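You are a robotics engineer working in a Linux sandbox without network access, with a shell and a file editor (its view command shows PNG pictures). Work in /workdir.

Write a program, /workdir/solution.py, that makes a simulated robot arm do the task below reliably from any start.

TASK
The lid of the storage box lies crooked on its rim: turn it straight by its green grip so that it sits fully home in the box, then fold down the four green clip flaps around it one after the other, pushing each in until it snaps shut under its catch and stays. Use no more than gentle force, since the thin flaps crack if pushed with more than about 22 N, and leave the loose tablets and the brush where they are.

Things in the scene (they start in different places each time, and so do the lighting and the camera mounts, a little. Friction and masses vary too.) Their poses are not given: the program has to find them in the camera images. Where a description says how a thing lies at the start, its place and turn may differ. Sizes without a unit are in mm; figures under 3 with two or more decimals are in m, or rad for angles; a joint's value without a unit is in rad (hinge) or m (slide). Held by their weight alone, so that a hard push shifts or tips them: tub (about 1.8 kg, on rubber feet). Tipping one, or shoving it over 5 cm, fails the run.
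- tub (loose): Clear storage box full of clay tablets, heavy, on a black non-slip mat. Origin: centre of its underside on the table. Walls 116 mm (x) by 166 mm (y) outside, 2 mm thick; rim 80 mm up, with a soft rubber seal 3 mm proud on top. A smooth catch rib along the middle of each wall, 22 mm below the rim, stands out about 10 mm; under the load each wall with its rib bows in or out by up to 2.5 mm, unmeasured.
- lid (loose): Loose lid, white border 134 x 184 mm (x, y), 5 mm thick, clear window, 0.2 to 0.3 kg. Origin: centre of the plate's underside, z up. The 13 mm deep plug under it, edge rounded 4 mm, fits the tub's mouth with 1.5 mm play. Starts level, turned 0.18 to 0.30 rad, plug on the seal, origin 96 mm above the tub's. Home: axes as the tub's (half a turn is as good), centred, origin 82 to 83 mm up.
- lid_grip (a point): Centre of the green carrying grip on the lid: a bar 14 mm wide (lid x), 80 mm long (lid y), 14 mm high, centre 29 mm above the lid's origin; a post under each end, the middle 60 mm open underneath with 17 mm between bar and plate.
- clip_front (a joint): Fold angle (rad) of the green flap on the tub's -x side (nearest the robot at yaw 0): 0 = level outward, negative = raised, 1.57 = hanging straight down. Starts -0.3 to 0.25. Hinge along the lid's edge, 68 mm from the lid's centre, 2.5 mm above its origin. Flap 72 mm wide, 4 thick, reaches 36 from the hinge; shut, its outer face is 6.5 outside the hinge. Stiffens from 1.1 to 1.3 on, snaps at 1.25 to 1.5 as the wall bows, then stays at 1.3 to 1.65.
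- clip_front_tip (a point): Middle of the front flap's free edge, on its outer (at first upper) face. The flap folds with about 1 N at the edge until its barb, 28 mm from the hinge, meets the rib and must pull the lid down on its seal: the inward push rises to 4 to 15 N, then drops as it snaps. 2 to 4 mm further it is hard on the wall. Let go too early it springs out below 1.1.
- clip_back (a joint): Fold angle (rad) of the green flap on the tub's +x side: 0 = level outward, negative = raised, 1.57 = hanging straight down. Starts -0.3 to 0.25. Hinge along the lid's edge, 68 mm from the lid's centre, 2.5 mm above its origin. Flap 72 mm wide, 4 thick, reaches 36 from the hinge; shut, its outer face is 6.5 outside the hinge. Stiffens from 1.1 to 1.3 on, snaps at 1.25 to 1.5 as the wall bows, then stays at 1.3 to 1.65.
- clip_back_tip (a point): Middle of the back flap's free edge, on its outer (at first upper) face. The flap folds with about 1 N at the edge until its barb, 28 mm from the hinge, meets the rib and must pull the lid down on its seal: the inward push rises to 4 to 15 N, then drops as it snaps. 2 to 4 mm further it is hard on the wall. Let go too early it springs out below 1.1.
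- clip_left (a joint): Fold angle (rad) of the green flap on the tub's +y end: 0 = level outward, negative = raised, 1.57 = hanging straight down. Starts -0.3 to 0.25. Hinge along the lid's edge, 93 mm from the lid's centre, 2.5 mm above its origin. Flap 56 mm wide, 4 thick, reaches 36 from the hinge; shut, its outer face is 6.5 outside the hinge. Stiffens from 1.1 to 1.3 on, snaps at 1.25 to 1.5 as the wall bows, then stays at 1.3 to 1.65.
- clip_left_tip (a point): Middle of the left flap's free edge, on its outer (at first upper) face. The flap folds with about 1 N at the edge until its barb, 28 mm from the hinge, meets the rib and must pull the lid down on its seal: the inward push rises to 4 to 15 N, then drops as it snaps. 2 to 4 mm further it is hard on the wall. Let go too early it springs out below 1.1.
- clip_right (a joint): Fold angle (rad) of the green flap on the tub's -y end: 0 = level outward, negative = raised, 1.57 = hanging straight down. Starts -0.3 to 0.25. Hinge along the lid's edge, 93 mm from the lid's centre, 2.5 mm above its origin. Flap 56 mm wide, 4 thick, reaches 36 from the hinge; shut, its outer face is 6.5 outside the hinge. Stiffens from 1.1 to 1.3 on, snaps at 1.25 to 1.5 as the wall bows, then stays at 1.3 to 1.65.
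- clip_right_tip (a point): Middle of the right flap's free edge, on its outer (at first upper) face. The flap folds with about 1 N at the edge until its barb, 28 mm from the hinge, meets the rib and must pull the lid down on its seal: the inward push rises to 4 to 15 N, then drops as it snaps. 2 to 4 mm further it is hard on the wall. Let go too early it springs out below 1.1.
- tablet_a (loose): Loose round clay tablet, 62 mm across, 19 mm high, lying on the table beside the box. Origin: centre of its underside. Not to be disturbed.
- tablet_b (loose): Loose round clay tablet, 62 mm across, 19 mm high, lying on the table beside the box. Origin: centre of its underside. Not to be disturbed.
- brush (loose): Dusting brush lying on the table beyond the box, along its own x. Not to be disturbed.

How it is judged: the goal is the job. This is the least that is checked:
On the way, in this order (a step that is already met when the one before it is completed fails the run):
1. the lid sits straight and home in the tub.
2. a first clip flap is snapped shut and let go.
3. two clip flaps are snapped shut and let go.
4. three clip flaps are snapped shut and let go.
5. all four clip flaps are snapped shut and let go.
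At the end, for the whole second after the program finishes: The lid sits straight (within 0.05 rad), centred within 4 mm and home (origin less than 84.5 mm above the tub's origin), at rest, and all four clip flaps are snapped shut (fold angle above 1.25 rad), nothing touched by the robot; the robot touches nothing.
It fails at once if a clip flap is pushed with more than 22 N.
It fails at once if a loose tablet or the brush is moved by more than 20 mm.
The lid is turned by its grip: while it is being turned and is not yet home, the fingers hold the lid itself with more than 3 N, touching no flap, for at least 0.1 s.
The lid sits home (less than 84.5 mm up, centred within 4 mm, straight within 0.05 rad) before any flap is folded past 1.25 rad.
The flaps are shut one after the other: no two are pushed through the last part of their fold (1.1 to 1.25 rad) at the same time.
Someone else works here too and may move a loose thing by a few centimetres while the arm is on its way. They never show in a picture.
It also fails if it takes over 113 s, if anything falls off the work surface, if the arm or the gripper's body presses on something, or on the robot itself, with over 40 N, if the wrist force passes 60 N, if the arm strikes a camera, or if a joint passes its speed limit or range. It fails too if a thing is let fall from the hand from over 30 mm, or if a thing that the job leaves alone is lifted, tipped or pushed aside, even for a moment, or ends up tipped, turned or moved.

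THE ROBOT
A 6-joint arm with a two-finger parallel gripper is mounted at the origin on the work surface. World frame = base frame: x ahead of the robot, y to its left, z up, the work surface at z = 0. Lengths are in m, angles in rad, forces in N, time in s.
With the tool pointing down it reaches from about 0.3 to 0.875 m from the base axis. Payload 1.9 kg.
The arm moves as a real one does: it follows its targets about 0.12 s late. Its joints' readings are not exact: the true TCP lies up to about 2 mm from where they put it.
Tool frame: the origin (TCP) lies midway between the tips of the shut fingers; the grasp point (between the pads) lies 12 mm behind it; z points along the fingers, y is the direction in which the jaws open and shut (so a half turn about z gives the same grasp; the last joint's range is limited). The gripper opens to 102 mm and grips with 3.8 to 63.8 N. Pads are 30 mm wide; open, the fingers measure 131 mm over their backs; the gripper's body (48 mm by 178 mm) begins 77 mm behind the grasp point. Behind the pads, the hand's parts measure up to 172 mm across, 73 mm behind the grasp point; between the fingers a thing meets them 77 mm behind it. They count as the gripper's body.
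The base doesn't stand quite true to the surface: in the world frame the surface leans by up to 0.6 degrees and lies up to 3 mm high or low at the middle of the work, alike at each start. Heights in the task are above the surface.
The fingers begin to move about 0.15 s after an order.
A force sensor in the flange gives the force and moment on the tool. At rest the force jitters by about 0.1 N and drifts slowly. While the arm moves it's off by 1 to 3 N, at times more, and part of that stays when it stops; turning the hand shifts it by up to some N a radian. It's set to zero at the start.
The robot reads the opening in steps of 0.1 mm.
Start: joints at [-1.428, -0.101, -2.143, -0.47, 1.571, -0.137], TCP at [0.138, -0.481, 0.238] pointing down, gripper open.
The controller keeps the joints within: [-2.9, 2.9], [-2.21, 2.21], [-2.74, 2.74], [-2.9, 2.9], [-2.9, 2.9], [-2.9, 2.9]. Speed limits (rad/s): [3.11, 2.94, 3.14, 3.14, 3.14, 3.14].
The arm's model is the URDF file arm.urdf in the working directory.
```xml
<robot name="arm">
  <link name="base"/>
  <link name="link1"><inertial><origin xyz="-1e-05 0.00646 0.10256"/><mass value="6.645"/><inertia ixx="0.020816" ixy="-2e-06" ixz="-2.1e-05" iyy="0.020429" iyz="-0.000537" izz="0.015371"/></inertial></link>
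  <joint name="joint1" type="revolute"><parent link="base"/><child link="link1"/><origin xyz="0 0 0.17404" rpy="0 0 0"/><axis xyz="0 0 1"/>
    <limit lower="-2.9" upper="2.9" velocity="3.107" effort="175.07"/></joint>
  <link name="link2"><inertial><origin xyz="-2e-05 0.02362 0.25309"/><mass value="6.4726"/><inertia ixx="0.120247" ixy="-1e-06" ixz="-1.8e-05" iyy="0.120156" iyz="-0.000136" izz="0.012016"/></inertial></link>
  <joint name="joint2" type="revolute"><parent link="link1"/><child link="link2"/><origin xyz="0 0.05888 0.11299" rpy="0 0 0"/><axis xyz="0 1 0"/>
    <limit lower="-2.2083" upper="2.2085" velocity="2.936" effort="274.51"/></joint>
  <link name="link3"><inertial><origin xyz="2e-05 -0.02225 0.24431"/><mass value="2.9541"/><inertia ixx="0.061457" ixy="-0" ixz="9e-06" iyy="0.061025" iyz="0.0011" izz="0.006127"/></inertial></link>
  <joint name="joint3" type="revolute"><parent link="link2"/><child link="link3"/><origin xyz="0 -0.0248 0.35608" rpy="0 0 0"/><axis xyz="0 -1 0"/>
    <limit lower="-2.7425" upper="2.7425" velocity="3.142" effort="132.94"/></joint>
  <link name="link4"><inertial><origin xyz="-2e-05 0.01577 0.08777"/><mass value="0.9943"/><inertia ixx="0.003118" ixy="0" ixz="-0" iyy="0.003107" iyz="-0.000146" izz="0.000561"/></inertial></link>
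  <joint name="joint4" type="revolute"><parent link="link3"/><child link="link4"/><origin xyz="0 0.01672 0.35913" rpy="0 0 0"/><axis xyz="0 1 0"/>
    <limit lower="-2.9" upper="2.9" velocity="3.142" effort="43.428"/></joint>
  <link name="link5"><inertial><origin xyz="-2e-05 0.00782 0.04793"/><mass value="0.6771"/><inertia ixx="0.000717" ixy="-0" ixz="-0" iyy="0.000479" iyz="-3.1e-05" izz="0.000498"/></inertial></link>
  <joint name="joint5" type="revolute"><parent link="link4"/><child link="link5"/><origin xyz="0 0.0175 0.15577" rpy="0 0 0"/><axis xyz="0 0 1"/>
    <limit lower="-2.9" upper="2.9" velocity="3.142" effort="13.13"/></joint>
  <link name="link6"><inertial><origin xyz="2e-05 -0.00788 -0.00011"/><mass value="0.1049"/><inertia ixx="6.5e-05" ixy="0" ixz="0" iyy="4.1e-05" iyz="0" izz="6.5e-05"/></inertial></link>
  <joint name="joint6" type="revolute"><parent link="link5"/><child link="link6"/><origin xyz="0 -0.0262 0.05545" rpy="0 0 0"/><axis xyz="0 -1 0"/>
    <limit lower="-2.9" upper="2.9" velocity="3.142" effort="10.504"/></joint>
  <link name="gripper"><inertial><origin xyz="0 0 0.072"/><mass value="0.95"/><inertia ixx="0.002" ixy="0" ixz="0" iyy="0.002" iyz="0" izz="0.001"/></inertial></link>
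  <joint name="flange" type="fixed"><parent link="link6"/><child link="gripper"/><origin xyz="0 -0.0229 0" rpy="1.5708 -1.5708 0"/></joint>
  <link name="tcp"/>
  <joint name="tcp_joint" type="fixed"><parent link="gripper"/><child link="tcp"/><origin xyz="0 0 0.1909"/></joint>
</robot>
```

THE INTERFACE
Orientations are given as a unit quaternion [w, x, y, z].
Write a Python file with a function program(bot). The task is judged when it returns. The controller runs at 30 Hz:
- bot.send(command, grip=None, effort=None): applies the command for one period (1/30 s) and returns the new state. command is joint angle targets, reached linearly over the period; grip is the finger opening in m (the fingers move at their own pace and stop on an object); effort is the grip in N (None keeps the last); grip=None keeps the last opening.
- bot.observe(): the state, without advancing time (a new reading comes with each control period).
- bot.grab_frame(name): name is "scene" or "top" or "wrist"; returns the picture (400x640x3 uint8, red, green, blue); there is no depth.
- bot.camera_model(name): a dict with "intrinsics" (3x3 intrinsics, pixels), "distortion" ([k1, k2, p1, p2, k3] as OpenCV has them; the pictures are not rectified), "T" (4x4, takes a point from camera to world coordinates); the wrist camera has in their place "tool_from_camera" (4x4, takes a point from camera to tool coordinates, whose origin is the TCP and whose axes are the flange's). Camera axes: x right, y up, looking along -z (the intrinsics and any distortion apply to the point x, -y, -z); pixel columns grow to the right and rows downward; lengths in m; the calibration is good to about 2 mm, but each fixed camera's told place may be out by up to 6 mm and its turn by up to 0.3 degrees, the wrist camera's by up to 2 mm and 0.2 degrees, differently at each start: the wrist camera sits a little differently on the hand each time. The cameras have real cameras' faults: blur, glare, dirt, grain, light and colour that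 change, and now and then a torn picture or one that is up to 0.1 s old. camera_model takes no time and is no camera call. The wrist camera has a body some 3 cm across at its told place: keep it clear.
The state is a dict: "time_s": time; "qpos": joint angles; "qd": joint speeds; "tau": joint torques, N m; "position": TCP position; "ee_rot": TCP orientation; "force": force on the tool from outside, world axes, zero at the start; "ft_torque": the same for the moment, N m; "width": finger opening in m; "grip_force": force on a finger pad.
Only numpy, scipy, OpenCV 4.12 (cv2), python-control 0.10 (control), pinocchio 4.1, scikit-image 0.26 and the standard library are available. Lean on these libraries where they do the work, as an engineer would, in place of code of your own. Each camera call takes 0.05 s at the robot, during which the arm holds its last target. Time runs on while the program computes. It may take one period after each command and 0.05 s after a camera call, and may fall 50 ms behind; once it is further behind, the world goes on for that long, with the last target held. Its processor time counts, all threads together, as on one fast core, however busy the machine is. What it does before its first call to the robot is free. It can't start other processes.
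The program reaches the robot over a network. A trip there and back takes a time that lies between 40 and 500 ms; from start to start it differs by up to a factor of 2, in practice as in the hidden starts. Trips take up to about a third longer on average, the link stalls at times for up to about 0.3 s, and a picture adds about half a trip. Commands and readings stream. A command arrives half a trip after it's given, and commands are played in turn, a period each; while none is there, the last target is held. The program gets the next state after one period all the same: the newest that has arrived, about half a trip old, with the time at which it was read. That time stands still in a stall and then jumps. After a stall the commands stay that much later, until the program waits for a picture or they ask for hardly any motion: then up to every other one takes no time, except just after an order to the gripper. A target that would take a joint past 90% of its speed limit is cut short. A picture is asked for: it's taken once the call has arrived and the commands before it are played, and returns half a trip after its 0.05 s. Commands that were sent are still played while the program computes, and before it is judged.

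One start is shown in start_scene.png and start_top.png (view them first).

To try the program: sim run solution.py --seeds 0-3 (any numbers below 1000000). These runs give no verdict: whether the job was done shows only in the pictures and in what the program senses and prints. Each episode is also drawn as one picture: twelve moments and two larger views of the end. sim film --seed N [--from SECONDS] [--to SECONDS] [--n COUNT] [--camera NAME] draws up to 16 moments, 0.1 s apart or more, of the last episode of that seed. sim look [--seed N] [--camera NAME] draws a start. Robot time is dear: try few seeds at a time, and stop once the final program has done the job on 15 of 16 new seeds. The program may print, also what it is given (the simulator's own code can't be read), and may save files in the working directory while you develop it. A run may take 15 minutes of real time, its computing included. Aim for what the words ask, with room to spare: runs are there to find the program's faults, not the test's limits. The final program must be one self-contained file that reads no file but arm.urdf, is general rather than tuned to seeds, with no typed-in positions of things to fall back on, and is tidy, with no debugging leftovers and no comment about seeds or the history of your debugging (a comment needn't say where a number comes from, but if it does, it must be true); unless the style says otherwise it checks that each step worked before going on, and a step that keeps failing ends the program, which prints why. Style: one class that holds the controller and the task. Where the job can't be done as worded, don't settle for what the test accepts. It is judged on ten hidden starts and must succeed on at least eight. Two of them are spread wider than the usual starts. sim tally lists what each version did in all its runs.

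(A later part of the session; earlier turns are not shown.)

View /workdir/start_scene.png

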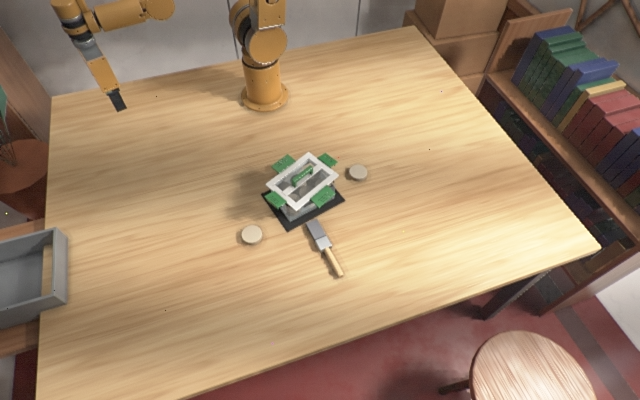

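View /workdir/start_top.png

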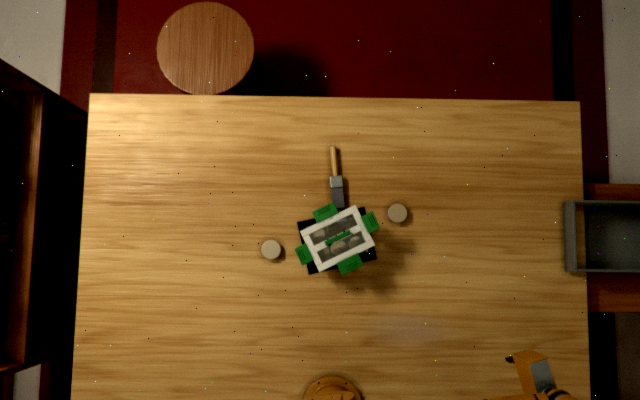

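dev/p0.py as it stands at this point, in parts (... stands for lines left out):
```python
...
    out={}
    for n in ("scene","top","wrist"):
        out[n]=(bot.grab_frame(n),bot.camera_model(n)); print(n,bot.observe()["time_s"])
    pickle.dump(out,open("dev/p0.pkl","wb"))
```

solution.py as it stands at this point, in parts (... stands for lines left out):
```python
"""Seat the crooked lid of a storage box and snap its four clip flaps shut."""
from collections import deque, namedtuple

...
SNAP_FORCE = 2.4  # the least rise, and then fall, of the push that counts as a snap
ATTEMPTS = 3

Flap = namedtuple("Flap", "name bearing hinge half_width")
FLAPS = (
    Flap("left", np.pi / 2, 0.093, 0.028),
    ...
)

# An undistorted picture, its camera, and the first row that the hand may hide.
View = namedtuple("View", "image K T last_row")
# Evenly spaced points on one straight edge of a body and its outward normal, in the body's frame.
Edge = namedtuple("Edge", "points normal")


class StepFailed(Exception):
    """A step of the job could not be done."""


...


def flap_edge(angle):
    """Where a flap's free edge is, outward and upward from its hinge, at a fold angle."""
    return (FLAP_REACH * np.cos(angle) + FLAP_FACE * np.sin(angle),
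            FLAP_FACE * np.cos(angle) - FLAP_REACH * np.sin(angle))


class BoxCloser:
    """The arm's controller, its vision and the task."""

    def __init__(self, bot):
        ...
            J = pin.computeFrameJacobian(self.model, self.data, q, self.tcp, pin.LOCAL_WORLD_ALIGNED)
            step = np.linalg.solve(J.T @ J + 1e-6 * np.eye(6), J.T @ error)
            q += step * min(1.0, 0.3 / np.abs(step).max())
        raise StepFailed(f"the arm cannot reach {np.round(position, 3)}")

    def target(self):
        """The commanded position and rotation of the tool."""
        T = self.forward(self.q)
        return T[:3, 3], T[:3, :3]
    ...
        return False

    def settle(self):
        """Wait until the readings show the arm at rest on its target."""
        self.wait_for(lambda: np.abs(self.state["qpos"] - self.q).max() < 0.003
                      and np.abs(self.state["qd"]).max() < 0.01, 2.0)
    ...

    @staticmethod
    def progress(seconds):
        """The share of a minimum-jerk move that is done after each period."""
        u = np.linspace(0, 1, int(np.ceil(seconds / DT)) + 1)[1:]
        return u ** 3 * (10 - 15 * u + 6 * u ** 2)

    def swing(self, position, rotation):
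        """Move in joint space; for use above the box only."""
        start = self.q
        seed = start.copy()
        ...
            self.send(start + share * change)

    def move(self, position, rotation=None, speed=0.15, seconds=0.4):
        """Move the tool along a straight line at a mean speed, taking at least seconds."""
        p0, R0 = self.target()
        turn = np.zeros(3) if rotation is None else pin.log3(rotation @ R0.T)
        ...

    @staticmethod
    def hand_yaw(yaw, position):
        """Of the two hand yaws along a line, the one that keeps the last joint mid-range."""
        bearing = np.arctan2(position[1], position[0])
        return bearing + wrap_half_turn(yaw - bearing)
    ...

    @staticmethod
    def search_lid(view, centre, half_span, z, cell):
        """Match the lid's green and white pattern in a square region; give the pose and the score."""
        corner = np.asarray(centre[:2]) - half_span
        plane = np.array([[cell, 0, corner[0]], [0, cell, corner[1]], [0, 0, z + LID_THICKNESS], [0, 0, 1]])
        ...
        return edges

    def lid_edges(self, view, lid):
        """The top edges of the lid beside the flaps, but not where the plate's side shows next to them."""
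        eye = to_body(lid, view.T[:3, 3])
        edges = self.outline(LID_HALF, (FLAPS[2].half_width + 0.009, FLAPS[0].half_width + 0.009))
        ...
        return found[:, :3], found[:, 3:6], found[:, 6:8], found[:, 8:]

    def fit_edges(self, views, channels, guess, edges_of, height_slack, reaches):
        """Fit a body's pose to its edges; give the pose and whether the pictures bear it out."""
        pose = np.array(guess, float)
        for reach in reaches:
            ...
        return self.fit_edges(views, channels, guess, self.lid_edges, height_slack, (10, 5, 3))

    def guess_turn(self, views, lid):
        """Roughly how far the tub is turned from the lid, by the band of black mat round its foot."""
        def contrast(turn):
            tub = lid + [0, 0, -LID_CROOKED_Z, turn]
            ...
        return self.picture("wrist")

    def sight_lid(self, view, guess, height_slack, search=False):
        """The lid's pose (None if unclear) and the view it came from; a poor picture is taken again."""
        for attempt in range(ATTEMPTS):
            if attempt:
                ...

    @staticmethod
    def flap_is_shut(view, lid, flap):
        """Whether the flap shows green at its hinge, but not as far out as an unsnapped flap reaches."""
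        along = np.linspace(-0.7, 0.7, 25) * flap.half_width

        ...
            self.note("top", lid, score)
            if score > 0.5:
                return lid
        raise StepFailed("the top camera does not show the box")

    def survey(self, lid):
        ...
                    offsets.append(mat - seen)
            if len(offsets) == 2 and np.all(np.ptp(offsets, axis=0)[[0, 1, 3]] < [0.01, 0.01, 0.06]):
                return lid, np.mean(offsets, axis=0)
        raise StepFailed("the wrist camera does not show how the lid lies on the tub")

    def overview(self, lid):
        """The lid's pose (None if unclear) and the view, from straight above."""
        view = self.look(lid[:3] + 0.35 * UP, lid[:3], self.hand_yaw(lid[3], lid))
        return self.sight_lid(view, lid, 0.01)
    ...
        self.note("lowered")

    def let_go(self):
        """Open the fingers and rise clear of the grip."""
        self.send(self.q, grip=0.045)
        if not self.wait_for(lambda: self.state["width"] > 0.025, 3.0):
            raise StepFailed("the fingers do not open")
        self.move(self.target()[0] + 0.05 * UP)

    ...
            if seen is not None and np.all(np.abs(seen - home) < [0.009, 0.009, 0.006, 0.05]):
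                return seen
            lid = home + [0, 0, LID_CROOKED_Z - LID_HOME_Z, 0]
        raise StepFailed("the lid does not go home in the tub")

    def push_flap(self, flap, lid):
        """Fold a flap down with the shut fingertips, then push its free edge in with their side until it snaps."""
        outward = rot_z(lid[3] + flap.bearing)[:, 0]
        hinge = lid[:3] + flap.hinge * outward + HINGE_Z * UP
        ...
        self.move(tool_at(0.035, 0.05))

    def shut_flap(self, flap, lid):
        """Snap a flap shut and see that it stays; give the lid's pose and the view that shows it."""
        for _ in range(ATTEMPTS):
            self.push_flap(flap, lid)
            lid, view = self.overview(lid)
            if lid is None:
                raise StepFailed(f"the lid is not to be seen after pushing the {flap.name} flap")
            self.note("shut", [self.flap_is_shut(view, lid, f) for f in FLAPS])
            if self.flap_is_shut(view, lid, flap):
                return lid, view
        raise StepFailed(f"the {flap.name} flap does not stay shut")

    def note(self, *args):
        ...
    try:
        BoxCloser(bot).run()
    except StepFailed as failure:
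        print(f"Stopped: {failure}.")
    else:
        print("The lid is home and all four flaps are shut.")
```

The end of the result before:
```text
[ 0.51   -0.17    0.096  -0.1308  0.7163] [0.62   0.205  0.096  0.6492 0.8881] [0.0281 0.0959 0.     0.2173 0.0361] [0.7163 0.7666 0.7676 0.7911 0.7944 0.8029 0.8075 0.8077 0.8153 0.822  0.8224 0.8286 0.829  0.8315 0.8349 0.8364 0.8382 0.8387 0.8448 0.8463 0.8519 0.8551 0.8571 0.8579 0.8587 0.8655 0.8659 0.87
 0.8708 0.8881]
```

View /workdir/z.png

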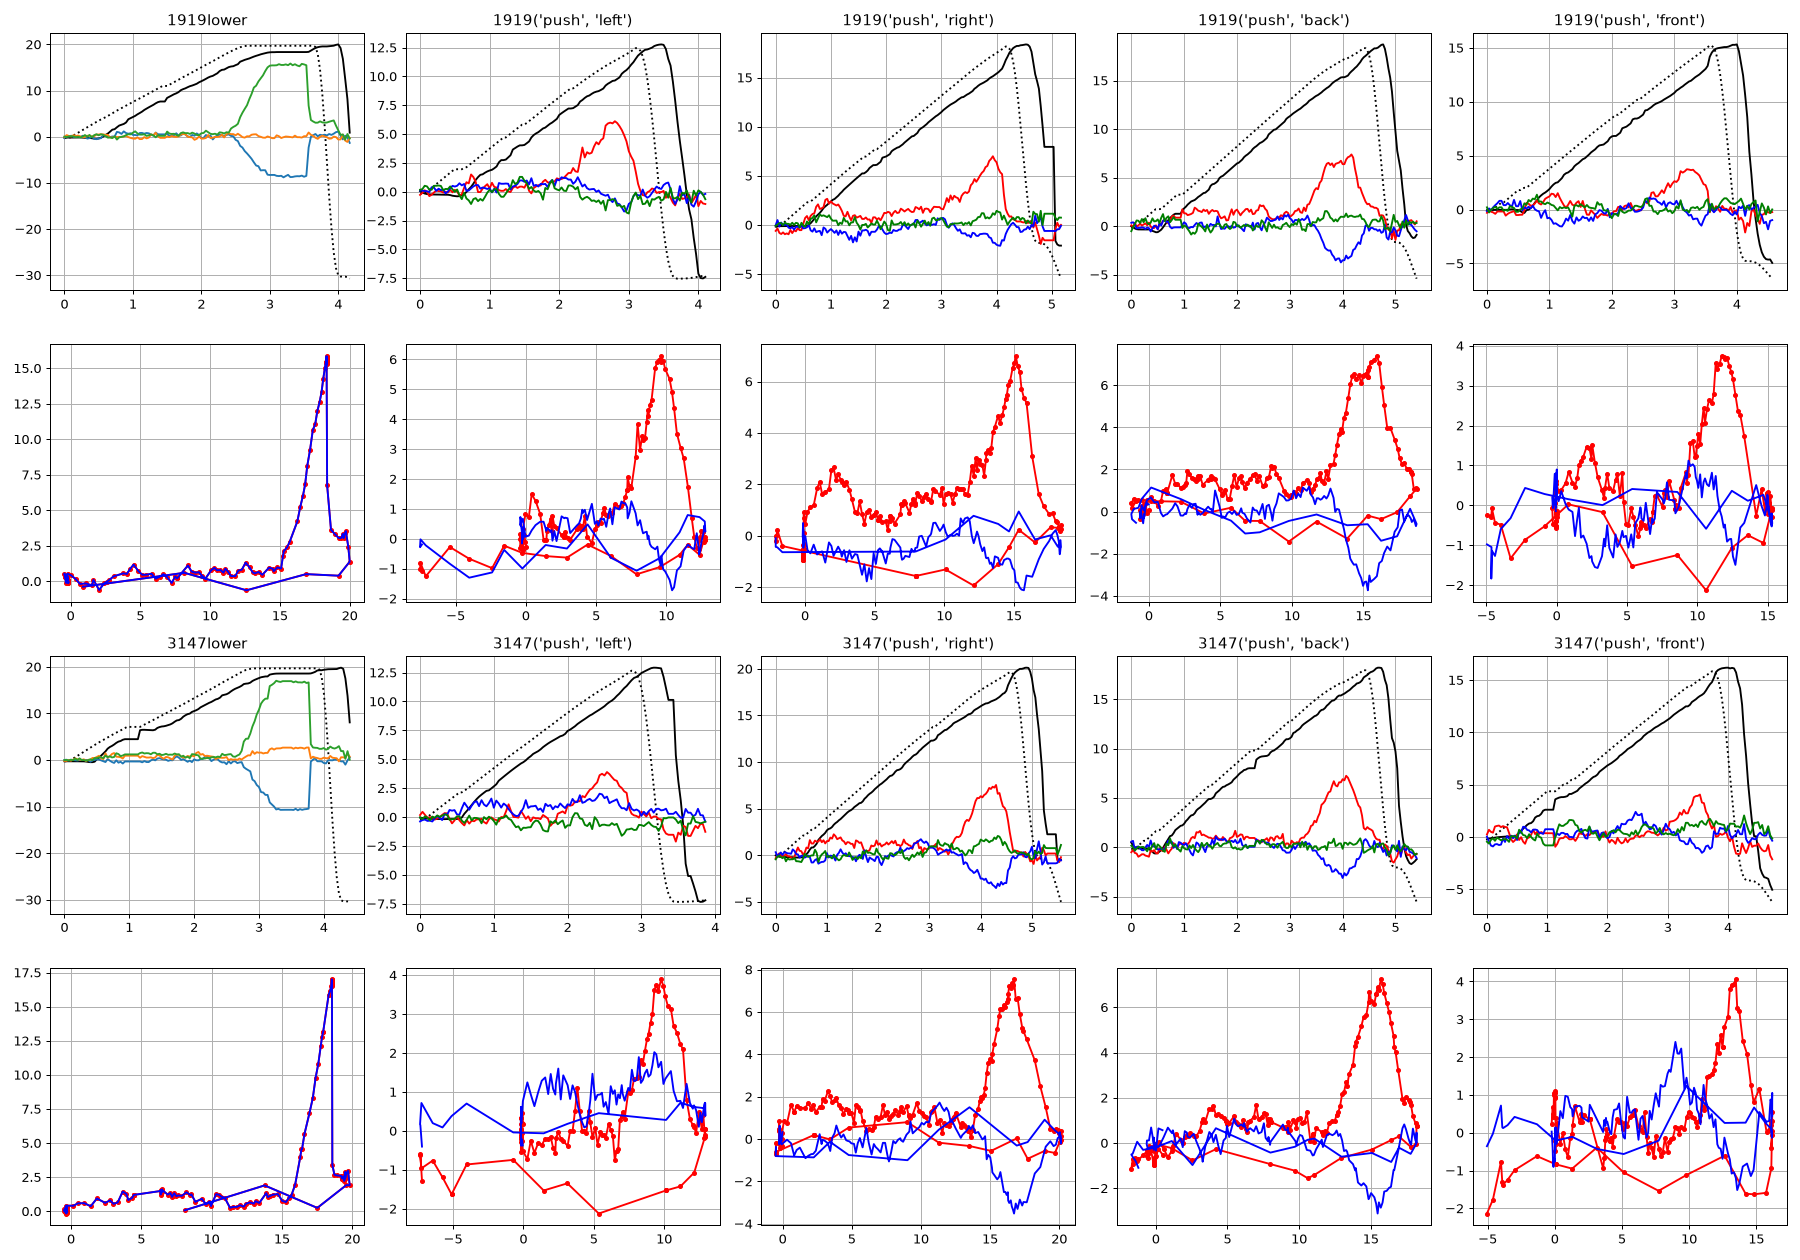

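```bash
cd /workdir; cat > solution.py <<'E'
"""Seat the crooked lid of a storage box and snap its four clip flaps shut."""
from collections import deque, namedtuple

import cv2
import numpy as np
import pinocchio as pin
from scipy.ndimage import map_coordinates, uniform_filter1d
from scipy.optimize import least_squares

DT = 1 / 30
UP = np.array([0.0, 0.0, 1.0])
RED, BLUE = 0, 2

# The box. A pose is (x, y, z, yaw) of a body's origin.
TUB_HALF = np.array([0.058, 0.083])
MAT_HALF = np.array([0.085, 0.110])  # as measured in the pictures
LID_HALF = np.array([0.067, 0.092])
LID_THICKNESS = 0.005
LID_CROOKED_Z = 0.096
LID_HOME_Z = 0.083
GRIP_HALF = np.array([0.007, 0.040])
GRIP_Z = 0.029
HINGE_Z = 0.0025
FLAP_REACH = 0.036
FLAP_FACE = 0.0065

Flap = namedtuple("Flap", "name bearing hinge half_width")
LEFT = Flap("left", np.pi / 2, 0.093, 0.028)
RIGHT = Flap("right", -np.pi / 2, 0.093, 0.028)
BACK = Flap("back", 0.0, 0.068, 0.036)
FRONT = Flap("front", np.pi, 0.068, 0.036)
FLAPS = (LEFT, RIGHT, BACK, FRONT)

# The arm and its hand.
GRASP_DEPTH = 0.012
FINGER_HALF_WIDTH = 0.015
ARM_STIFFNESS = 5000.0  # N/m, sideways at the fingertips, roughly
LINK_LAG = 0.45  # s from giving a target to reading that the arm is there, roughly
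CRAWL_SPEED = 0.0006

GRIP_EFFORT = 15.0
SEAT_FORCE_LIMIT = 8.0
FLAP_FORCE_LIMIT = 17.0
SNAP_FORCE = 2.4  # the least rise, and then fall, of the push that counts as a snap
ATTEMPTS = 3

# An undistorted picture, its camera, and the last row that the hand cannot hide.
View = namedtuple("View", "image K T last_row")
# Points on a straight edge and its outward normal, in a body's frame; the colour channel that shows
# the edge best, and 1 if that is brighter inside the edge or -1 if it is darker.
Edge = namedtuple("Edge", "points normal channel sign")


class StepFailed(Exception):
    """A step of the job could not be done."""


def rot_z(angle):
    return pin.rpy.rpyToMatrix(0.0, 0.0, float(angle))


def pointing_down(yaw):
    return rot_z(yaw) @ np.diag([1.0, -1.0, -1.0])


def wrap_half_turn(angle):
    return (angle + np.pi / 2) % np.pi - np.pi / 2


def to_world(pose, points):
    return points @ rot_z(pose[3]).T + pose[:3]


def to_body(pose, points):
    return (points - pose[:3]) @ rot_z(pose[3])


def camera_matrix(view):
    return view.K @ np.diag([1.0, -1.0, -1.0]) @ np.linalg.inv(view.T)[:3]


def project(view, points):
    P = camera_matrix(view)
    pixels = points @ P[:, :3].T + P[:, 3]
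    return pixels[..., :2] / pixels[..., 2:]


def sample(channel, pixels):
    return map_coordinates(channel, [pixels[..., 1], pixels[..., 0]], order=1, mode="nearest")


def greenness(image):
    """From 0 where green does not outweigh red and blue to 1 where it clearly does."""
    red, green, blue = cv2.split(image)
    return np.clip(4 * (green - np.maximum(red, blue)) / (green + 10), 0, 1)


def flap_edge(angle):
    """Where a flap's free edge is, outward and upward from its hinge, at a fold angle."""
    return (FLAP_REACH * np.cos(angle) + FLAP_FACE * np.sin(angle),
            FLAP_FACE * np.cos(angle) - FLAP_REACH * np.sin(angle))


def on_open_flap(x, y, margin=0.0):
    """Whether points of the lid's plane lie on a flap that stands level."""
    inside = False
    for flap, out, along in ((LEFT, y, x), (BACK, x, y)):
        inside |= ((np.abs(np.abs(out) - flap.hinge - FLAP_REACH / 2) < FLAP_REACH / 2 + margin)
                   & (np.abs(along) < flap.half_width + margin))
    return inside


def outline(half, gaps=(0.0, 0.0)):
    """Points and outward normal of each half of a rectangle's sides, leaving out a gap at their middles."""
    for axis in (0, 1):
        along = np.arange(half[1 - axis] - 0.003, gaps[axis], -0.002)
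        for side in (-1, 1):
            for end in (-1, 1):
                points = np.zeros((len(along), 3))
                points[:, axis] = side * half[axis]
                points[:, 1 - axis] = end * along
                yield points, side * np.eye(3)[axis]


class BoxCloser:
    """The arm's controller, its vision and the task."""

    def __init__(self, bot):
        self.model = pin.buildModelFromUrdf("arm.urdf")
        self.data = self.model.createData()
        self.tcp = self.model.getFrameId("tcp")
        self.bot = bot
        self.cameras = {name: bot.camera_model(name) for name in ("top", "wrist")}
        self.state = bot.observe()
        self.q = np.array(self.state["qpos"])
        self.forces = deque([np.array(self.state["force"])], maxlen=8)
        self.force_zero = np.zeros(3)

    # ------------------------------------------------------------------ arm

    def forward(self, q):
        pin.framesForwardKinematics(self.model, self.data, np.asarray(q))
        return self.data.oMf[self.tcp].homogeneous.copy()

    def solve(self, position, rotation, q):
        """The joint angles near q that give a tool pose, or None if it is out of reach."""
        q = q.copy()
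        for _ in range(80):
            T = self.forward(q)
            error = np.r_[position - T[:3, 3], pin.log3(rotation @ T[:3, :3].T)]
            if np.abs(error).max() < 1e-6:
                return q if np.all(np.abs(q) < self.model.upperPositionLimit - 0.02) else None
            J = pin.computeFrameJacobian(self.model, self.data, q, self.tcp, pin.LOCAL_WORLD_ALIGNED)
            step = np.linalg.solve(J.T @ J + 1e-6 * np.eye(6), J.T @ error)
            q += step * min(1.0, 0.3 / np.abs(step).max())
        return None

    def solve_afresh(self, position, rotation):
        """As solve, but starting elbow up with the arm turned toward the position."""
        bearing = np.arctan2(position[1], position[0])
        roll = (bearing - np.arctan2(rotation[1, 0], rotation[0, 0]) + np.pi) % (2 * np.pi) - np.pi
        return self.solve(position, rotation, np.array([bearing, 0.2, -1.9, -0.5, np.pi / 2, roll]))

    @staticmethod
    def hand_yaw(yaw, position):
        """Of the two hand yaws along a line, the one that keeps the last joint mid-range."""
        bearing = np.arctan2(position[1], position[0])
        return bearing + wrap_half_turn(yaw - bearing)

    def target(self):
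        """The commanded position and rotation of the tool."""
        T = self.forward(self.q)
        return T[:3, 3], T[:3, :3]

    def send(self, q, grip=None, effort=None):
        self.q = q
        state = self.bot.send(q, grip=grip, effort=effort)
        if state["time_s"] > self.state["time_s"]:
            self.forces.append(np.array(state["force"]))
        self.state = state

    def send_pose(self, position, rotation):
        q = self.solve(position, rotation, self.q)
        if q is None:
            raise StepFailed(f"the arm cannot reach {np.round(position, 3)}")
        self.send(q)

    def hold(self, seconds):
        for _ in range(round(seconds / DT)):
            self.send(self.q)

    def wait_for(self, condition, timeout):
        for _ in range(round(timeout / DT)):
            if condition():
                return True
            self.send(self.q)
        return False

    def settle(self):
        """Wait until the readings show the arm at rest on its target."""
        self.wait_for(lambda: np.abs(self.state["qpos"] - self.q).max() < 0.003
                      and np.abs(self.state["qd"]).max() < 0.01, 1.5)

    def zero_force(self):
        self.force_zero = np.mean(self.forces, axis=0)

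    def force(self):
        return (self.forces[-1] + self.forces[-2]) / 2 - self.force_zero

    @staticmethod
    def progress(seconds):
        """The share of a minimum-jerk move that is done after each period."""
        u = np.linspace(0, 1, int(np.ceil(seconds / DT)) + 1)[1:]
        return u ** 3 * (10 - 15 * u + 6 * u ** 2)

    def swing(self, position, rotation):
        """Move in joint space; for use above the box only."""
        start, goal = self.q, self.solve_afresh(position, rotation)
        if goal is None:
            raise StepFailed(f"the arm cannot reach {np.round(position, 3)}")
        mean_speeds = np.array([0.8, 0.65, 0.65, 1.0, 1.0, 1.15])
        for share in self.progress(max(0.8, np.max(np.abs(goal - start) / mean_speeds))):
            self.send(start + share * (goal - start))

    def move(self, position, rotation=None, speed=0.15, seconds=0.4):
        """Move the tool along a straight line at a mean speed, taking at least seconds."""
        p0, R0 = self.target()
        turn = np.zeros(3) if rotation is None else pin.log3(rotation @ R0.T)
        for share in self.progress(max(seconds, np.linalg.norm(position - p0) / speed)):
            self.send_pose(p0 + share * (position - p0), pin.exp3(share * turn) @ R0)

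    def creep(self, path, direction, length, lead, limit):
        """Follow path(s), which advances by s along direction, to its end or until the force passes limit.

        Yields the distance that the newest reading shows. Readings come late and the arm acts as a
        spring, so the target advances only on fresh readings, and at a crawl once it is lead ahead of
        them. That bounds the force with which the tool can meet a hard stop.
        """
        rotation = self.target()[1]
        origin, s, read_at = path(0.0), 0.0, None
        deadline = self.state["time_s"] + 16.0
        while self.state["time_s"] < deadline:
            read = (self.state["position"] - origin) @ direction
            yield read
            if np.linalg.norm(self.force()) > limit:
                return
            if self.state["time_s"] != read_at:
                read_at = self.state["time_s"]
                s = min(length, s + np.clip(read + lead - s, CRAWL_SPEED * DT, lead / LINK_LAG * DT))
                if s == length:
                    deadline = min(deadline, read_at + LINK_LAG)
            self.send_pose(path(s), rotation)

    # --------------------------------------------------------------- vision

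    def picture(self, name):
        camera = self.cameras[name]
        if name == "wrist":
            self.hold(0.3)
        raw = self.bot.grab_frame(name)
        self.state = self.bot.observe()
        K = camera["intrinsics"]
        image = cv2.undistort(cv2.medianBlur(raw, 3), K, camera["distortion"]).astype(np.float32)
        if name != "wrist":
            return View(image, K, camera["T"], len(image))
        mount = camera["tool_from_camera"]
        fingertip = project(View(None, K, mount, None), np.array([FINGER_HALF_WIDTH, 0.0, 0.0]))
        return View(image, K, self.forward(self.state["qpos"]) @ mount, fingertip[1] - 6)

    def look(self, eye, at, yaw):
        """Take a wrist picture of a point from eye, or from higher up if that is out of reach."""
        mount = self.cameras["wrist"]["tool_from_camera"]
        upright = pointing_down(yaw)
        sight = upright @ mount[:3, :3] @ [0.0, 0.23, -1.0]  # through the middle of the rows above the fingers
        for rise in np.arange(0.0, 0.13, 0.03):
            rotation = pin.Quaternion.FromTwoVectors(sight, at - eye - rise * UP).matrix() @ upright
            position = eye + rise * UP - rotation @ mount[:3, 3]
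            if self.solve_afresh(position, rotation) is not None:
                break
        self.swing(position, rotation)
        return self.picture("wrist")

    @staticmethod
    def search_lid(view, centre, half_span, z, cell):
        """Match the lid's green and white pattern in a square region; give the pose and the score."""
        corner = np.asarray(centre[:2]) - half_span
        plane = np.array([[cell, 0, corner[0]], [0, cell, corner[1]], [0, 0, z + LID_THICKNESS], [0, 0, 1]])
        flat = cv2.warpPerspective(view.image, camera_matrix(view) @ plane, (int(2 * half_span / cell),) * 2,
                                   flags=cv2.INTER_LINEAR | cv2.WARP_INVERSE_MAP, borderMode=cv2.BORDER_REPLICATE)
        green, blue = greenness(flat), flat[..., BLUE].copy()
        n = int(0.14 / cell)
        gx, gy = np.meshgrid(*[np.arange(-n, n + 1) * cell] * 2)
        best_pose, best_score = None, -np.inf
        for yaw in np.arange(-np.pi / 2, np.pi / 2, 0.06):
            x = np.abs(gx * np.cos(yaw) + gy * np.sin(yaw))
            y = np.abs(gy * np.cos(yaw) - gx * np.sin(yaw))
            green_parts = on_open_flap(x, y) | (x < GRIP_HALF[0]) & (y < GRIP_HALF[1])
            inset = np.minimum(LID_HALF[0] - x, LID_HALF[1] - y)
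            border = (inset > 0) & (inset < 0.018)
            match = (0.6 * cv2.matchTemplate(green, green_parts.astype(np.float32), cv2.TM_CCORR_NORMED)
                     + 0.4 * cv2.matchTemplate(blue, border.astype(np.float32), cv2.TM_CCOEFF_NORMED))
            _, score, _, place = cv2.minMaxLoc(match)
            if score > best_score:
                best_pose, best_score = np.r_[corner + (np.array(place) + n) * cell, z, yaw], score
        return best_pose, best_score

    @staticmethod
    def lid_edges(view, lid):
        """The top edges of the lid beside the flaps, but not where the plate's side shows next to them."""
        eye = to_body(lid, view.T[:3, 3])
        return [Edge(points + UP * LID_THICKNESS, normal, BLUE, 1)
                for points, normal in outline(LID_HALF, (BACK.half_width + 0.009, LEFT.half_width + 0.009))
                if (eye - points[0]) @ normal < 0.15 * eye[2]]

    @staticmethod
    def tub_edges(view, tub, lid, with_mat=True):
        """The near edges of the tub's pale foot and of its black mat, less what lid and flaps hide."""
        eye, edges = view.T[:3, 3], []
        for half, channel, sign in [(TUB_HALF, BLUE, 1)] + with_mat * [(MAT_HALF, RED, -1)]:
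            for points, normal in outline(half):
                if (to_body(tub, eye) - points[0]) @ normal <= 0:
                    continue
                feet = to_world(tub, points)
                hidden = False
                for z in (lid[2] - 0.006, lid[2] + 0.012):
                    crossings = to_body(lid, feet + (eye - feet) * (z - tub[2]) / (eye[2] - tub[2]))[:, :2]
                    hidden |= np.all(np.abs(crossings) < LID_HALF + 0.002, axis=1) | on_open_flap(*crossings.T, 0.003)
                edges.append(Edge(points[~hidden], normal, channel, sign))
        return edges

    @staticmethod
    def find_edges(view, pose, edges, reach):
        """Find the steepest step in the picture within reach pixels of each edge point.

        Gives the points, their normals in the body's frame and in the picture, and the pixels found
        (NaN where there is no step).
        """
        offsets = np.arange(-reach - 1, reach + 1.1, 0.5)
        found = [np.empty((0, 10))]
        for points, normal, channel, sign in edges:
            pixels = project(view, to_world(pose, points))
            in_frame = np.all((pixels > 8) & (pixels < [view.image.shape[1] - 9, view.last_row]), axis=1)
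            if in_frame.sum() < 4:
                continue
            points, pixels = points[in_frame], pixels[in_frame]
            tangent = (pixels[-1] - pixels[0]) / np.linalg.norm(pixels[-1] - pixels[0])
            across = np.array([-tangent[1], tangent[0]])
            across *= np.sign((project(view, to_world(pose, points[0] + 0.001 * normal)) - pixels[0]) @ across)
            profiles = sign * sample(view.image[..., channel], pixels[:, None] + offsets[:, None] * across)
            profiles = uniform_filter1d(profiles, 3, axis=0)
            fall = profiles[:, :-4] + profiles[:, 1:-3] - profiles[:, 3:-1] - profiles[:, 4:]
            peak = np.argmax(fall[:, 1:-1], axis=1) + 1
            before, top, after = (fall[np.arange(len(peak)), peak + k] for k in (-1, 0, 1))
            fine = np.clip((before - after) / np.minimum(2 * (before - 2 * top + after), -1e-6), -1, 1)
            shift = np.where(top > 8, offsets[peak + 2] + 0.5 * fine, np.nan)
            found.append(np.c_[points, np.tile(np.r_[normal, across], (len(points), 1)),
                               pixels + shift[:, None] * across])
        return np.hsplit(np.vstack(found), [3, 6, 8])

    def fit_edges(self, views, guess, edges_of, height_slack):
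        """Fit a body's pose to its edges; give the pose and whether the pictures bear it out."""
        def misses(pose, found):
            return np.concatenate([np.sum((project(view, to_world(pose, points)) - pixels) * across, axis=1)
                                   for view, (points, _, across, pixels) in zip(views, found)])

        def cost(pose, found, reach):
            miss = np.nan_to_num(misses(pose, found))
            return np.r_[miss / np.hypot(1, 3 * miss / reach), (pose - guess) / [0.02, 0.02, height_slack, 0.2]]

        pose = guess
        for reach in (10, 5, 3):
            found = [self.find_edges(view, pose, edges_of(view, pose), reach) for view in views]
            pose = least_squares(cost, pose, x_scale=[0.002, 0.002, 0.002, 0.02], max_nfev=20, args=(found, reach)).x
        fits = np.abs(misses(pose, found)) < 1.5
        normals = np.vstack([normal for _, normal, _, _ in found])
        by_axis = [fits[normals[:, axis] != 0] for axis in (0, 1)]
        return pose, all(part.sum() >= max(10, 0.55 * len(part)) for part in by_axis)

    def sight_lid(self, view, guess, height_slack, search=False):
        """The lid's pose (None if unclear) and the view it came from; a poor picture is taken again."""
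        for attempt in range(ATTEMPTS):
            if attempt:
                view = self.picture("wrist")
            start = guess
            if search or attempt == ATTEMPTS - 1:
                start, _ = self.search_lid(view, guess, 0.22, guess[2], 0.003)
                start[3] = guess[3] + wrap_half_turn(start[3] - guess[3])
            lid, clear = self.fit_edges([view], start, self.lid_edges, height_slack)
            if clear:
                return lid, view
        return None, view

    def guess_turn(self, views, lid, height):
        """Roughly how far the tub is turned from the lid, by the band of black mat round its foot."""
        def contrast(turn):
            tub = lid + [0, 0, -height, turn]
            steps = []
            for view in views:
                for points, normal, channel, sign in self.tub_edges(view, tub, lid):
                    inner, outer = (sample(view.image[..., channel], project(view, to_world(tub, points + d * normal)))
                                    for d in (-0.007, 0.007))
                    steps.extend(sign * (inner - outer))
            return np.sum(steps) / max(len(steps), 1)

        return max(np.arange(-0.44, 0.45, 0.04), key=contrast)

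    def tub_offset(self, view, lid, height, turn):
        """The tub's pose less the lid's, both from the same view, or None if unclear."""
        lid, _ = self.fit_edges([view], lid, self.lid_edges, 0.0001)
        for with_mat in (True, False):
            tub, clear = self.fit_edges([view], lid + [0, 0, -height, turn],
                                        lambda view, tub: self.tub_edges(view, tub, lid, with_mat), 0.0001)
            if clear:
                return tub - lid
        return None

    @staticmethod
    def flap_is_shut(view, lid, flap):
        """Whether the flap shows green at its hinge, but not as far out as an unsnapped flap reaches."""
        green = greenness(view.image)
        along = np.linspace(-0.7, 0.7, 25) * flap.half_width

        def green_share(out, up):
            points = np.c_[np.full_like(along, flap.hinge + out), along, np.full_like(along, HINGE_Z + up)]
            return np.mean(sample(green, project(view, to_world(lid + [0, 0, 0, flap.bearing], points))) > 0.3)

        return green_share(FLAP_FACE / 2, 0.0) > 0.3 and green_share(*flap_edge(1.17)) < 0.3

    # ----------------------------------------------------------------- task

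    def find_box(self):
        """A rough pose of the lid, searched for in the top camera over the arm's reach ahead."""
        for _ in range(ATTEMPTS):
            lid, score = self.search_lid(self.picture("top"), (0.55, 0.0), 0.55, LID_CROOKED_Z, 0.005)
            if score > 0.5:
                return lid
        raise StepFailed("the top camera does not show the box")

    def survey(self, lid, table_z):
        """The poses of lid and tub, seen over two opposite corners so that the camera's errors cancel.

        While table_z is None, the lid is taken to lie at its starting height above the table.
        """
        for attempt in range(ATTEMPTS):
            diagonals = sorted((rot_z(lid[3]) @ [0.13, side * 0.19, 0.0] for side in (-1, 1)),
                               key=lambda diagonal: abs(diagonal[:2] @ lid[:2]))
            corner = diagonals[attempt == ATTEMPTS - 1]
            if corner @ (self.target()[0] - lid[:3]) < 0:
                corner = -corner
            views, sightings = [], []
            for offset in (corner, -corner):
                view = self.look(lid[:3] + offset + 0.29 * UP, lid[:3] - 0.055 * UP, self.hand_yaw(lid[3], lid))
                seen, view = self.sight_lid(view, lid, 0.002, search=True)
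                if seen is not None:
                    lid = seen
                    views.append(view)
                    sightings.append(seen)
            if len(views) < 2 or np.linalg.norm((sightings[0] - sightings[1])[:2]) > 0.015:
                continue
            lid, _ = self.fit_edges(views, np.mean(sightings, axis=0), self.lid_edges, 0.01)
            height = LID_CROOKED_Z if table_z is None else lid[2] - table_z
            turn = self.guess_turn(views, lid, height)
            first, second = (self.tub_offset(view, lid, height, turn) for view in views)
            if first is not None and second is not None and np.all(np.abs(first - second) < [0.008, 0.008, 0.008, 0.05]):
                return lid, lid + (first + second) / 2
        raise StepFailed("the wrist camera does not show how the lid lies on the tub")

    def overview(self, lid):
        """The lid's pose (None if unclear) and the view, from straight above."""
        view = self.look(lid[:3] + 0.35 * UP, lid[:3], self.hand_yaw(lid[3], lid))
        return self.sight_lid(view, lid, 0.01)

    def grasp_lid(self, lid):
        """Take hold of the grip; give how far that nudged the lid, or None if it has moved or is not held."""
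        grasp = lid[:3] + (GRIP_Z - GRASP_DEPTH) * UP
        self.send(self.q, grip=0.06, effort=GRIP_EFFORT)
        self.swing(grasp + 0.04 * UP, pointing_down(self.hand_yaw(lid[3] + np.pi / 2, lid)))
        before, _ = self.sight_lid(self.picture("wrist"), lid, 0.001)
        if before is None or np.any(np.abs(before - lid) > [0.009, 0.009, 0.009, 0.05]):
            return None
        self.move(np.r_[before[:2], grasp[2]], speed=0.06)
        self.hold(0.1)
        self.send(self.q, grip=0.0)
        if not self.wait_for(lambda: self.state["grip_force"] > GRIP_EFFORT / 2
                             and abs(self.state["width"] - 2 * GRIP_HALF[0]) < 0.003, 3.0):
            return None
        after, _ = self.sight_lid(self.picture("wrist"), before, 0.0005)
        return None if after is None else (after - before) * [1, 1, 0, 1]

    def turn_and_lower(self, change):
        """Lift the held lid off the seal, then turn, shift and lower it by change, yielding to sideways force."""
        position, rotation = self.target()
        goal = position + change[:3]
        top = np.r_[goal[:2], position[2] + 0.004]
        self.move(np.r_[position[:2], top[2]])
        self.move(top, rot_z(change[3]) @ rotation, seconds=0.8)
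        self.settle()
        self.hold(0.3)
        self.zero_force()
        for _ in range(ATTEMPTS + 1):
            for _ in self.creep(lambda s: top - s * UP, -UP, top[2] - goal[2], 0.003, SEAT_FORCE_LIMIT):
                pass
            self.hold(LINK_LAG)
            height = self.state["position"][2]
            if height < goal[2] + 0.003:
                return
            top = np.r_[top[:2] + self.force()[:2] / ARM_STIFFNESS, height + 0.001]
            self.move(top)
            self.hold(LINK_LAG)

    def let_go(self):
        """Open the fingers and rise clear of the grip."""
        self.send(self.q, grip=0.06)
        if not self.wait_for(lambda: self.state["width"] > 0.025, 3.0):
            raise StepFailed("the fingers do not open")
        self.move(self.target()[0] + 0.05 * UP)

    def seat_lid(self, lid):
        """Turn the lid straight and see that it sits home in the tub; give its pose there."""
        table_z = None
        for _ in range(ATTEMPTS + 1):
            lid, tub = self.survey(lid, table_z)
            table_z = tub[2]
            home = tub + [0, 0, LID_HOME_Z, 0]
            nudge = self.grasp_lid(lid)
            if nudge is None:
                self.let_go()
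                continue
            self.turn_and_lower(home - lid - nudge)
            self.let_go()
            self.send(self.q, grip=0.0, effort=30.0)
            seen, _ = self.overview(home)
            if seen is not None and np.all(np.abs(seen - home) < [0.009, 0.009, 0.006, 0.05]):
                return seen
            lid = home if seen is None else seen
        raise StepFailed("the lid does not go home in the tub")

    def push_flap(self, flap, lid):
        """Fold a flap down with the shut fingertips, then push its free edge in with their side until it snaps."""
        outward = rot_z(lid[3] + flap.bearing)[:, 0]
        hinge = lid[:3] + flap.hinge * outward + HINGE_Z * UP
        start = 0.028
        edge_out, edge_up = flap_edge(np.linspace(1.7, 0.8, 30))

        def tool_at(out, up):
            return hinge + (out + FINGER_HALF_WIDTH) * outward + up * UP

        def path(s):
            """Along the edge's arc, sinking a little more so that friction does not hold the lid up."""
            return tool_at(start - s, np.interp(start - s, edge_out, edge_up) - 0.008 - 0.2 * s)

        # Close to the base the wrist has to lean a little over the box to stay within reach.
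        for lean in (0.0, 0.04, 0.08):
            rotation = (pin.exp3(lean * np.cross(outward, UP))
                        @ pointing_down(self.hand_yaw(lid[3] + flap.bearing, hinge)))
            if self.solve_afresh(tool_at(start + 0.004, -0.015), rotation) is not None:
                break
        self.swing(tool_at(0.020, 0.05), rotation)
        self.move(path(0.0), speed=0.07)
        self.settle()
        trough, rise, peak = np.inf, 0.0, -np.inf
        for travel in self.creep(path, -outward, start, 0.002, FLAP_FORCE_LIMIT):
            if travel < 0.0025:
                # The sensor's offset depends on the motion, so it is zeroed while the flap still swings freely.
                self.zero_force()
                continue
            push = self.force() @ outward
            trough = min(trough, push)
            if push - trough > rise:
                rise, peak = push - trough, push
            if rise > SNAP_FORCE and peak - push > max(SNAP_FORCE, 0.6 * rise):
                break
        self.move(path(0.0), seconds=0.6)
        self.move(tool_at(start, 0.05))

    def shut_flap(self, flap, lid):
        """Snap a flap shut and see that it stays; give the lid's pose and the view that shows it."""
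        for _ in range(ATTEMPTS):
            self.push_flap(flap, lid)
            lid, view = self.overview(lid)
            if lid is None:
                raise StepFailed(f"the lid is not to be seen after pushing the {flap.name} flap")
            if self.flap_is_shut(view, lid, flap):
                return lid, view
        raise StepFailed(f"the {flap.name} flap does not stay shut")

    def run(self):
        lid = self.seat_lid(self.find_box())
        for flap in FLAPS:
            lid, view = self.shut_flap(flap, lid)
        for flap in FLAPS:
            if not self.flap_is_shut(view, lid, flap):
                lid, view = self.shut_flap(flap, lid)


def program(bot):
    try:
        BoxCloser(bot).run()
    except StepFailed as failure:
        print(f"Stopped: {failure}.")
    else:
        print("The lid is home and all four flaps are shut.")
E
cat > dev/wrap.txt <<'E'

import pickle, traceback
np.set_printoptions(precision=4,suppress=True,linewidth=200)
class Dev(BoxCloser):
    def __init__(s,bot):
        s.log=[]; s.views=[]; s.notes=[]; s.flap=None; super().__init__(bot)
    def send(s,q,grip=None,effort=None):
        super().send(q,grip,effort); st=s.state
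        s.log.append(np.r_[st["time_s"],st["position"],s.target()[0],st["force"],s.force_zero,st["ft_torque"],st["width"],st["grip_force"]])
    def picture(s,n):
        v=super().picture(n); s.views.append((v.image.astype('uint8'),v.K,v.T,v.last_row,len(s.log))); return v
    def note(s,*a,show=True):
        s.notes.append((len(s.log),a))
        if show: print("%.1f"%s.state["time_s"],*[np.round(x,4) if isinstance(x,float) else x for x in a])
    def find_box(s):
        r=super().find_box(); s.note("top",r); return r
    def fit_edges(s,*a):
        r=super().fit_edges(*a)
        if not r[1]: s.note("UNCLEAR",a[2].__name__,r[0])
        return r
    def tub_offset(s,*a):
        r=super().tub_offset(*a); s.note("offset",a[1],r); return r
    def grasp_lid(s,l):
        r=super().grasp_lid(l); s.note("nudge",r,s.target()[0]-l[:3]); return r
    def overview(s,l):
        r,v=super().overview(l)
        if r is None or s.flap is None or np.abs(r-l)[:2].max()>.002: s.note("overview",None if r is None else r-l)
        if r is not None: s.note("shut","".join(str(int(s.flap_is_shut(v,r,f))) for f in FLAPS))
        return r,v
    def push_flap(s,f,l):
        s.flap=f.name; super().push_flap(f,l)
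    def creep(s,path,d,*a):
        s.note(*(("lower",) if d[2] else ("push",s.flap,-d)),show=False); pk=0
        try:
            for x in super().creep(path,d,*a):
                yield x
                pk=max(pk,np.linalg.norm(s.force()))
        finally: s.note("end","lid" if d[2] else s.flap,"travel %.1f peak %.1f"%(x*1e3,pk),s.force().round(1))
def program(bot):
    d=Dev(bot)
    try: d.run(); print("DONE")
    except Exception: print(traceback.format_exc())
    d.picture("top")
    tag="%04d"%int(abs(d.cameras["top"]["T"][:3].sum())*1e6%10000); print("log",tag)
    pickle.dump(dict(log=np.array(d.log),views=d.views,notes=d.notes),open("dev/log_%s.pkl"%tag,"wb"))
E
cat > dev/sweep.py <<'E'
import sys,pickle,itertools; sys.path.insert(0,'.')
from solution import *
cam=pickle.load(open('dev/p0.pkl','rb'))
class Bot:
    def __init__(s): s.q=np.array([-1.428,-0.101,-2.143,-0.47,1.571,-0.137]); s.t=0; s.w=.1; s.b=None; s.L=[]
    def camera_model(s,n): return cam[n][1]
    def observe(s): return dict(time_s=s.t,qpos=s.q,qd=np.zeros(6),force=np.zeros(3),width=s.w,grip_force=15,position=s.b.forward(s.q)[:3,3] if s.b else None)
    def send(s,q,grip=None,effort=None):
        if grip is not None: s.w=max(grip,.014)
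        s.v=max(getattr(s,'v',0),np.abs(q-s.q).max()*30); s.q=q; s.t+=DT; return s.observe()
class K(BoxCloser):
    low=1
    def picture(s,n): return None
    def sight_lid(s,v,g,*a,**k): return g,None
    def fit_edges(s,v,g,*a): return g,True
    def guess_turn(s,*a): return -.25
    def tub_offset(s,*a): return np.array([0,0,-.096,-.25])
    def flap_is_shut(s,*a): return True
    def swing(s,p,R):
        q0=s.q; super().swing(p,R)
        for u in np.linspace(0,1,15):
            T=s.forward(q0+u*(s.q-q0)); w=s.bot.w/2+.01
            s.low=min(s.low,*[(T@[a*.015,b*w,0,1])[2] for a in(-1,1) for b in(-1,1)])
for x in (.45,.46,.475,.50,.56,.66,.70):
    out=[];low=1;v=0
    for y,yaw in itertools.product((-.25,-.1,0,.1,.25),(-.6,-.2,.25,.6,1.0)):
        bot=Bot(); b=K(bot); bot.b=b; b.find_box=lambda:np.array([x,y,.093,yaw])
        try: b.run()
        except StepFailed as e: out.append((y,yaw,round(bot.t)))
        low=min(low,b.low); v=max(v,bot.v)
    print(x,round(low,3),round(v,2),out)
E
python3 dev/sweep.py
```

```text
0.45 0.131 2.16 [(0, 0.25, 47), (0.1, -0.6, 27)]
0.46 0.131 2.15 []
0.475 0.132 2.15 []
0.5 0.132 2.16 []
0.56 0.132 2.15 []
Traceback (most recent call last):
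  File "/workdir/dev/sweep.py", line 30, in <module>
    low=min(low,b.low); v=max(v,bot.v)
                                ^^^^^
AttributeError: 'Bot' object has no attribute 'v'
```

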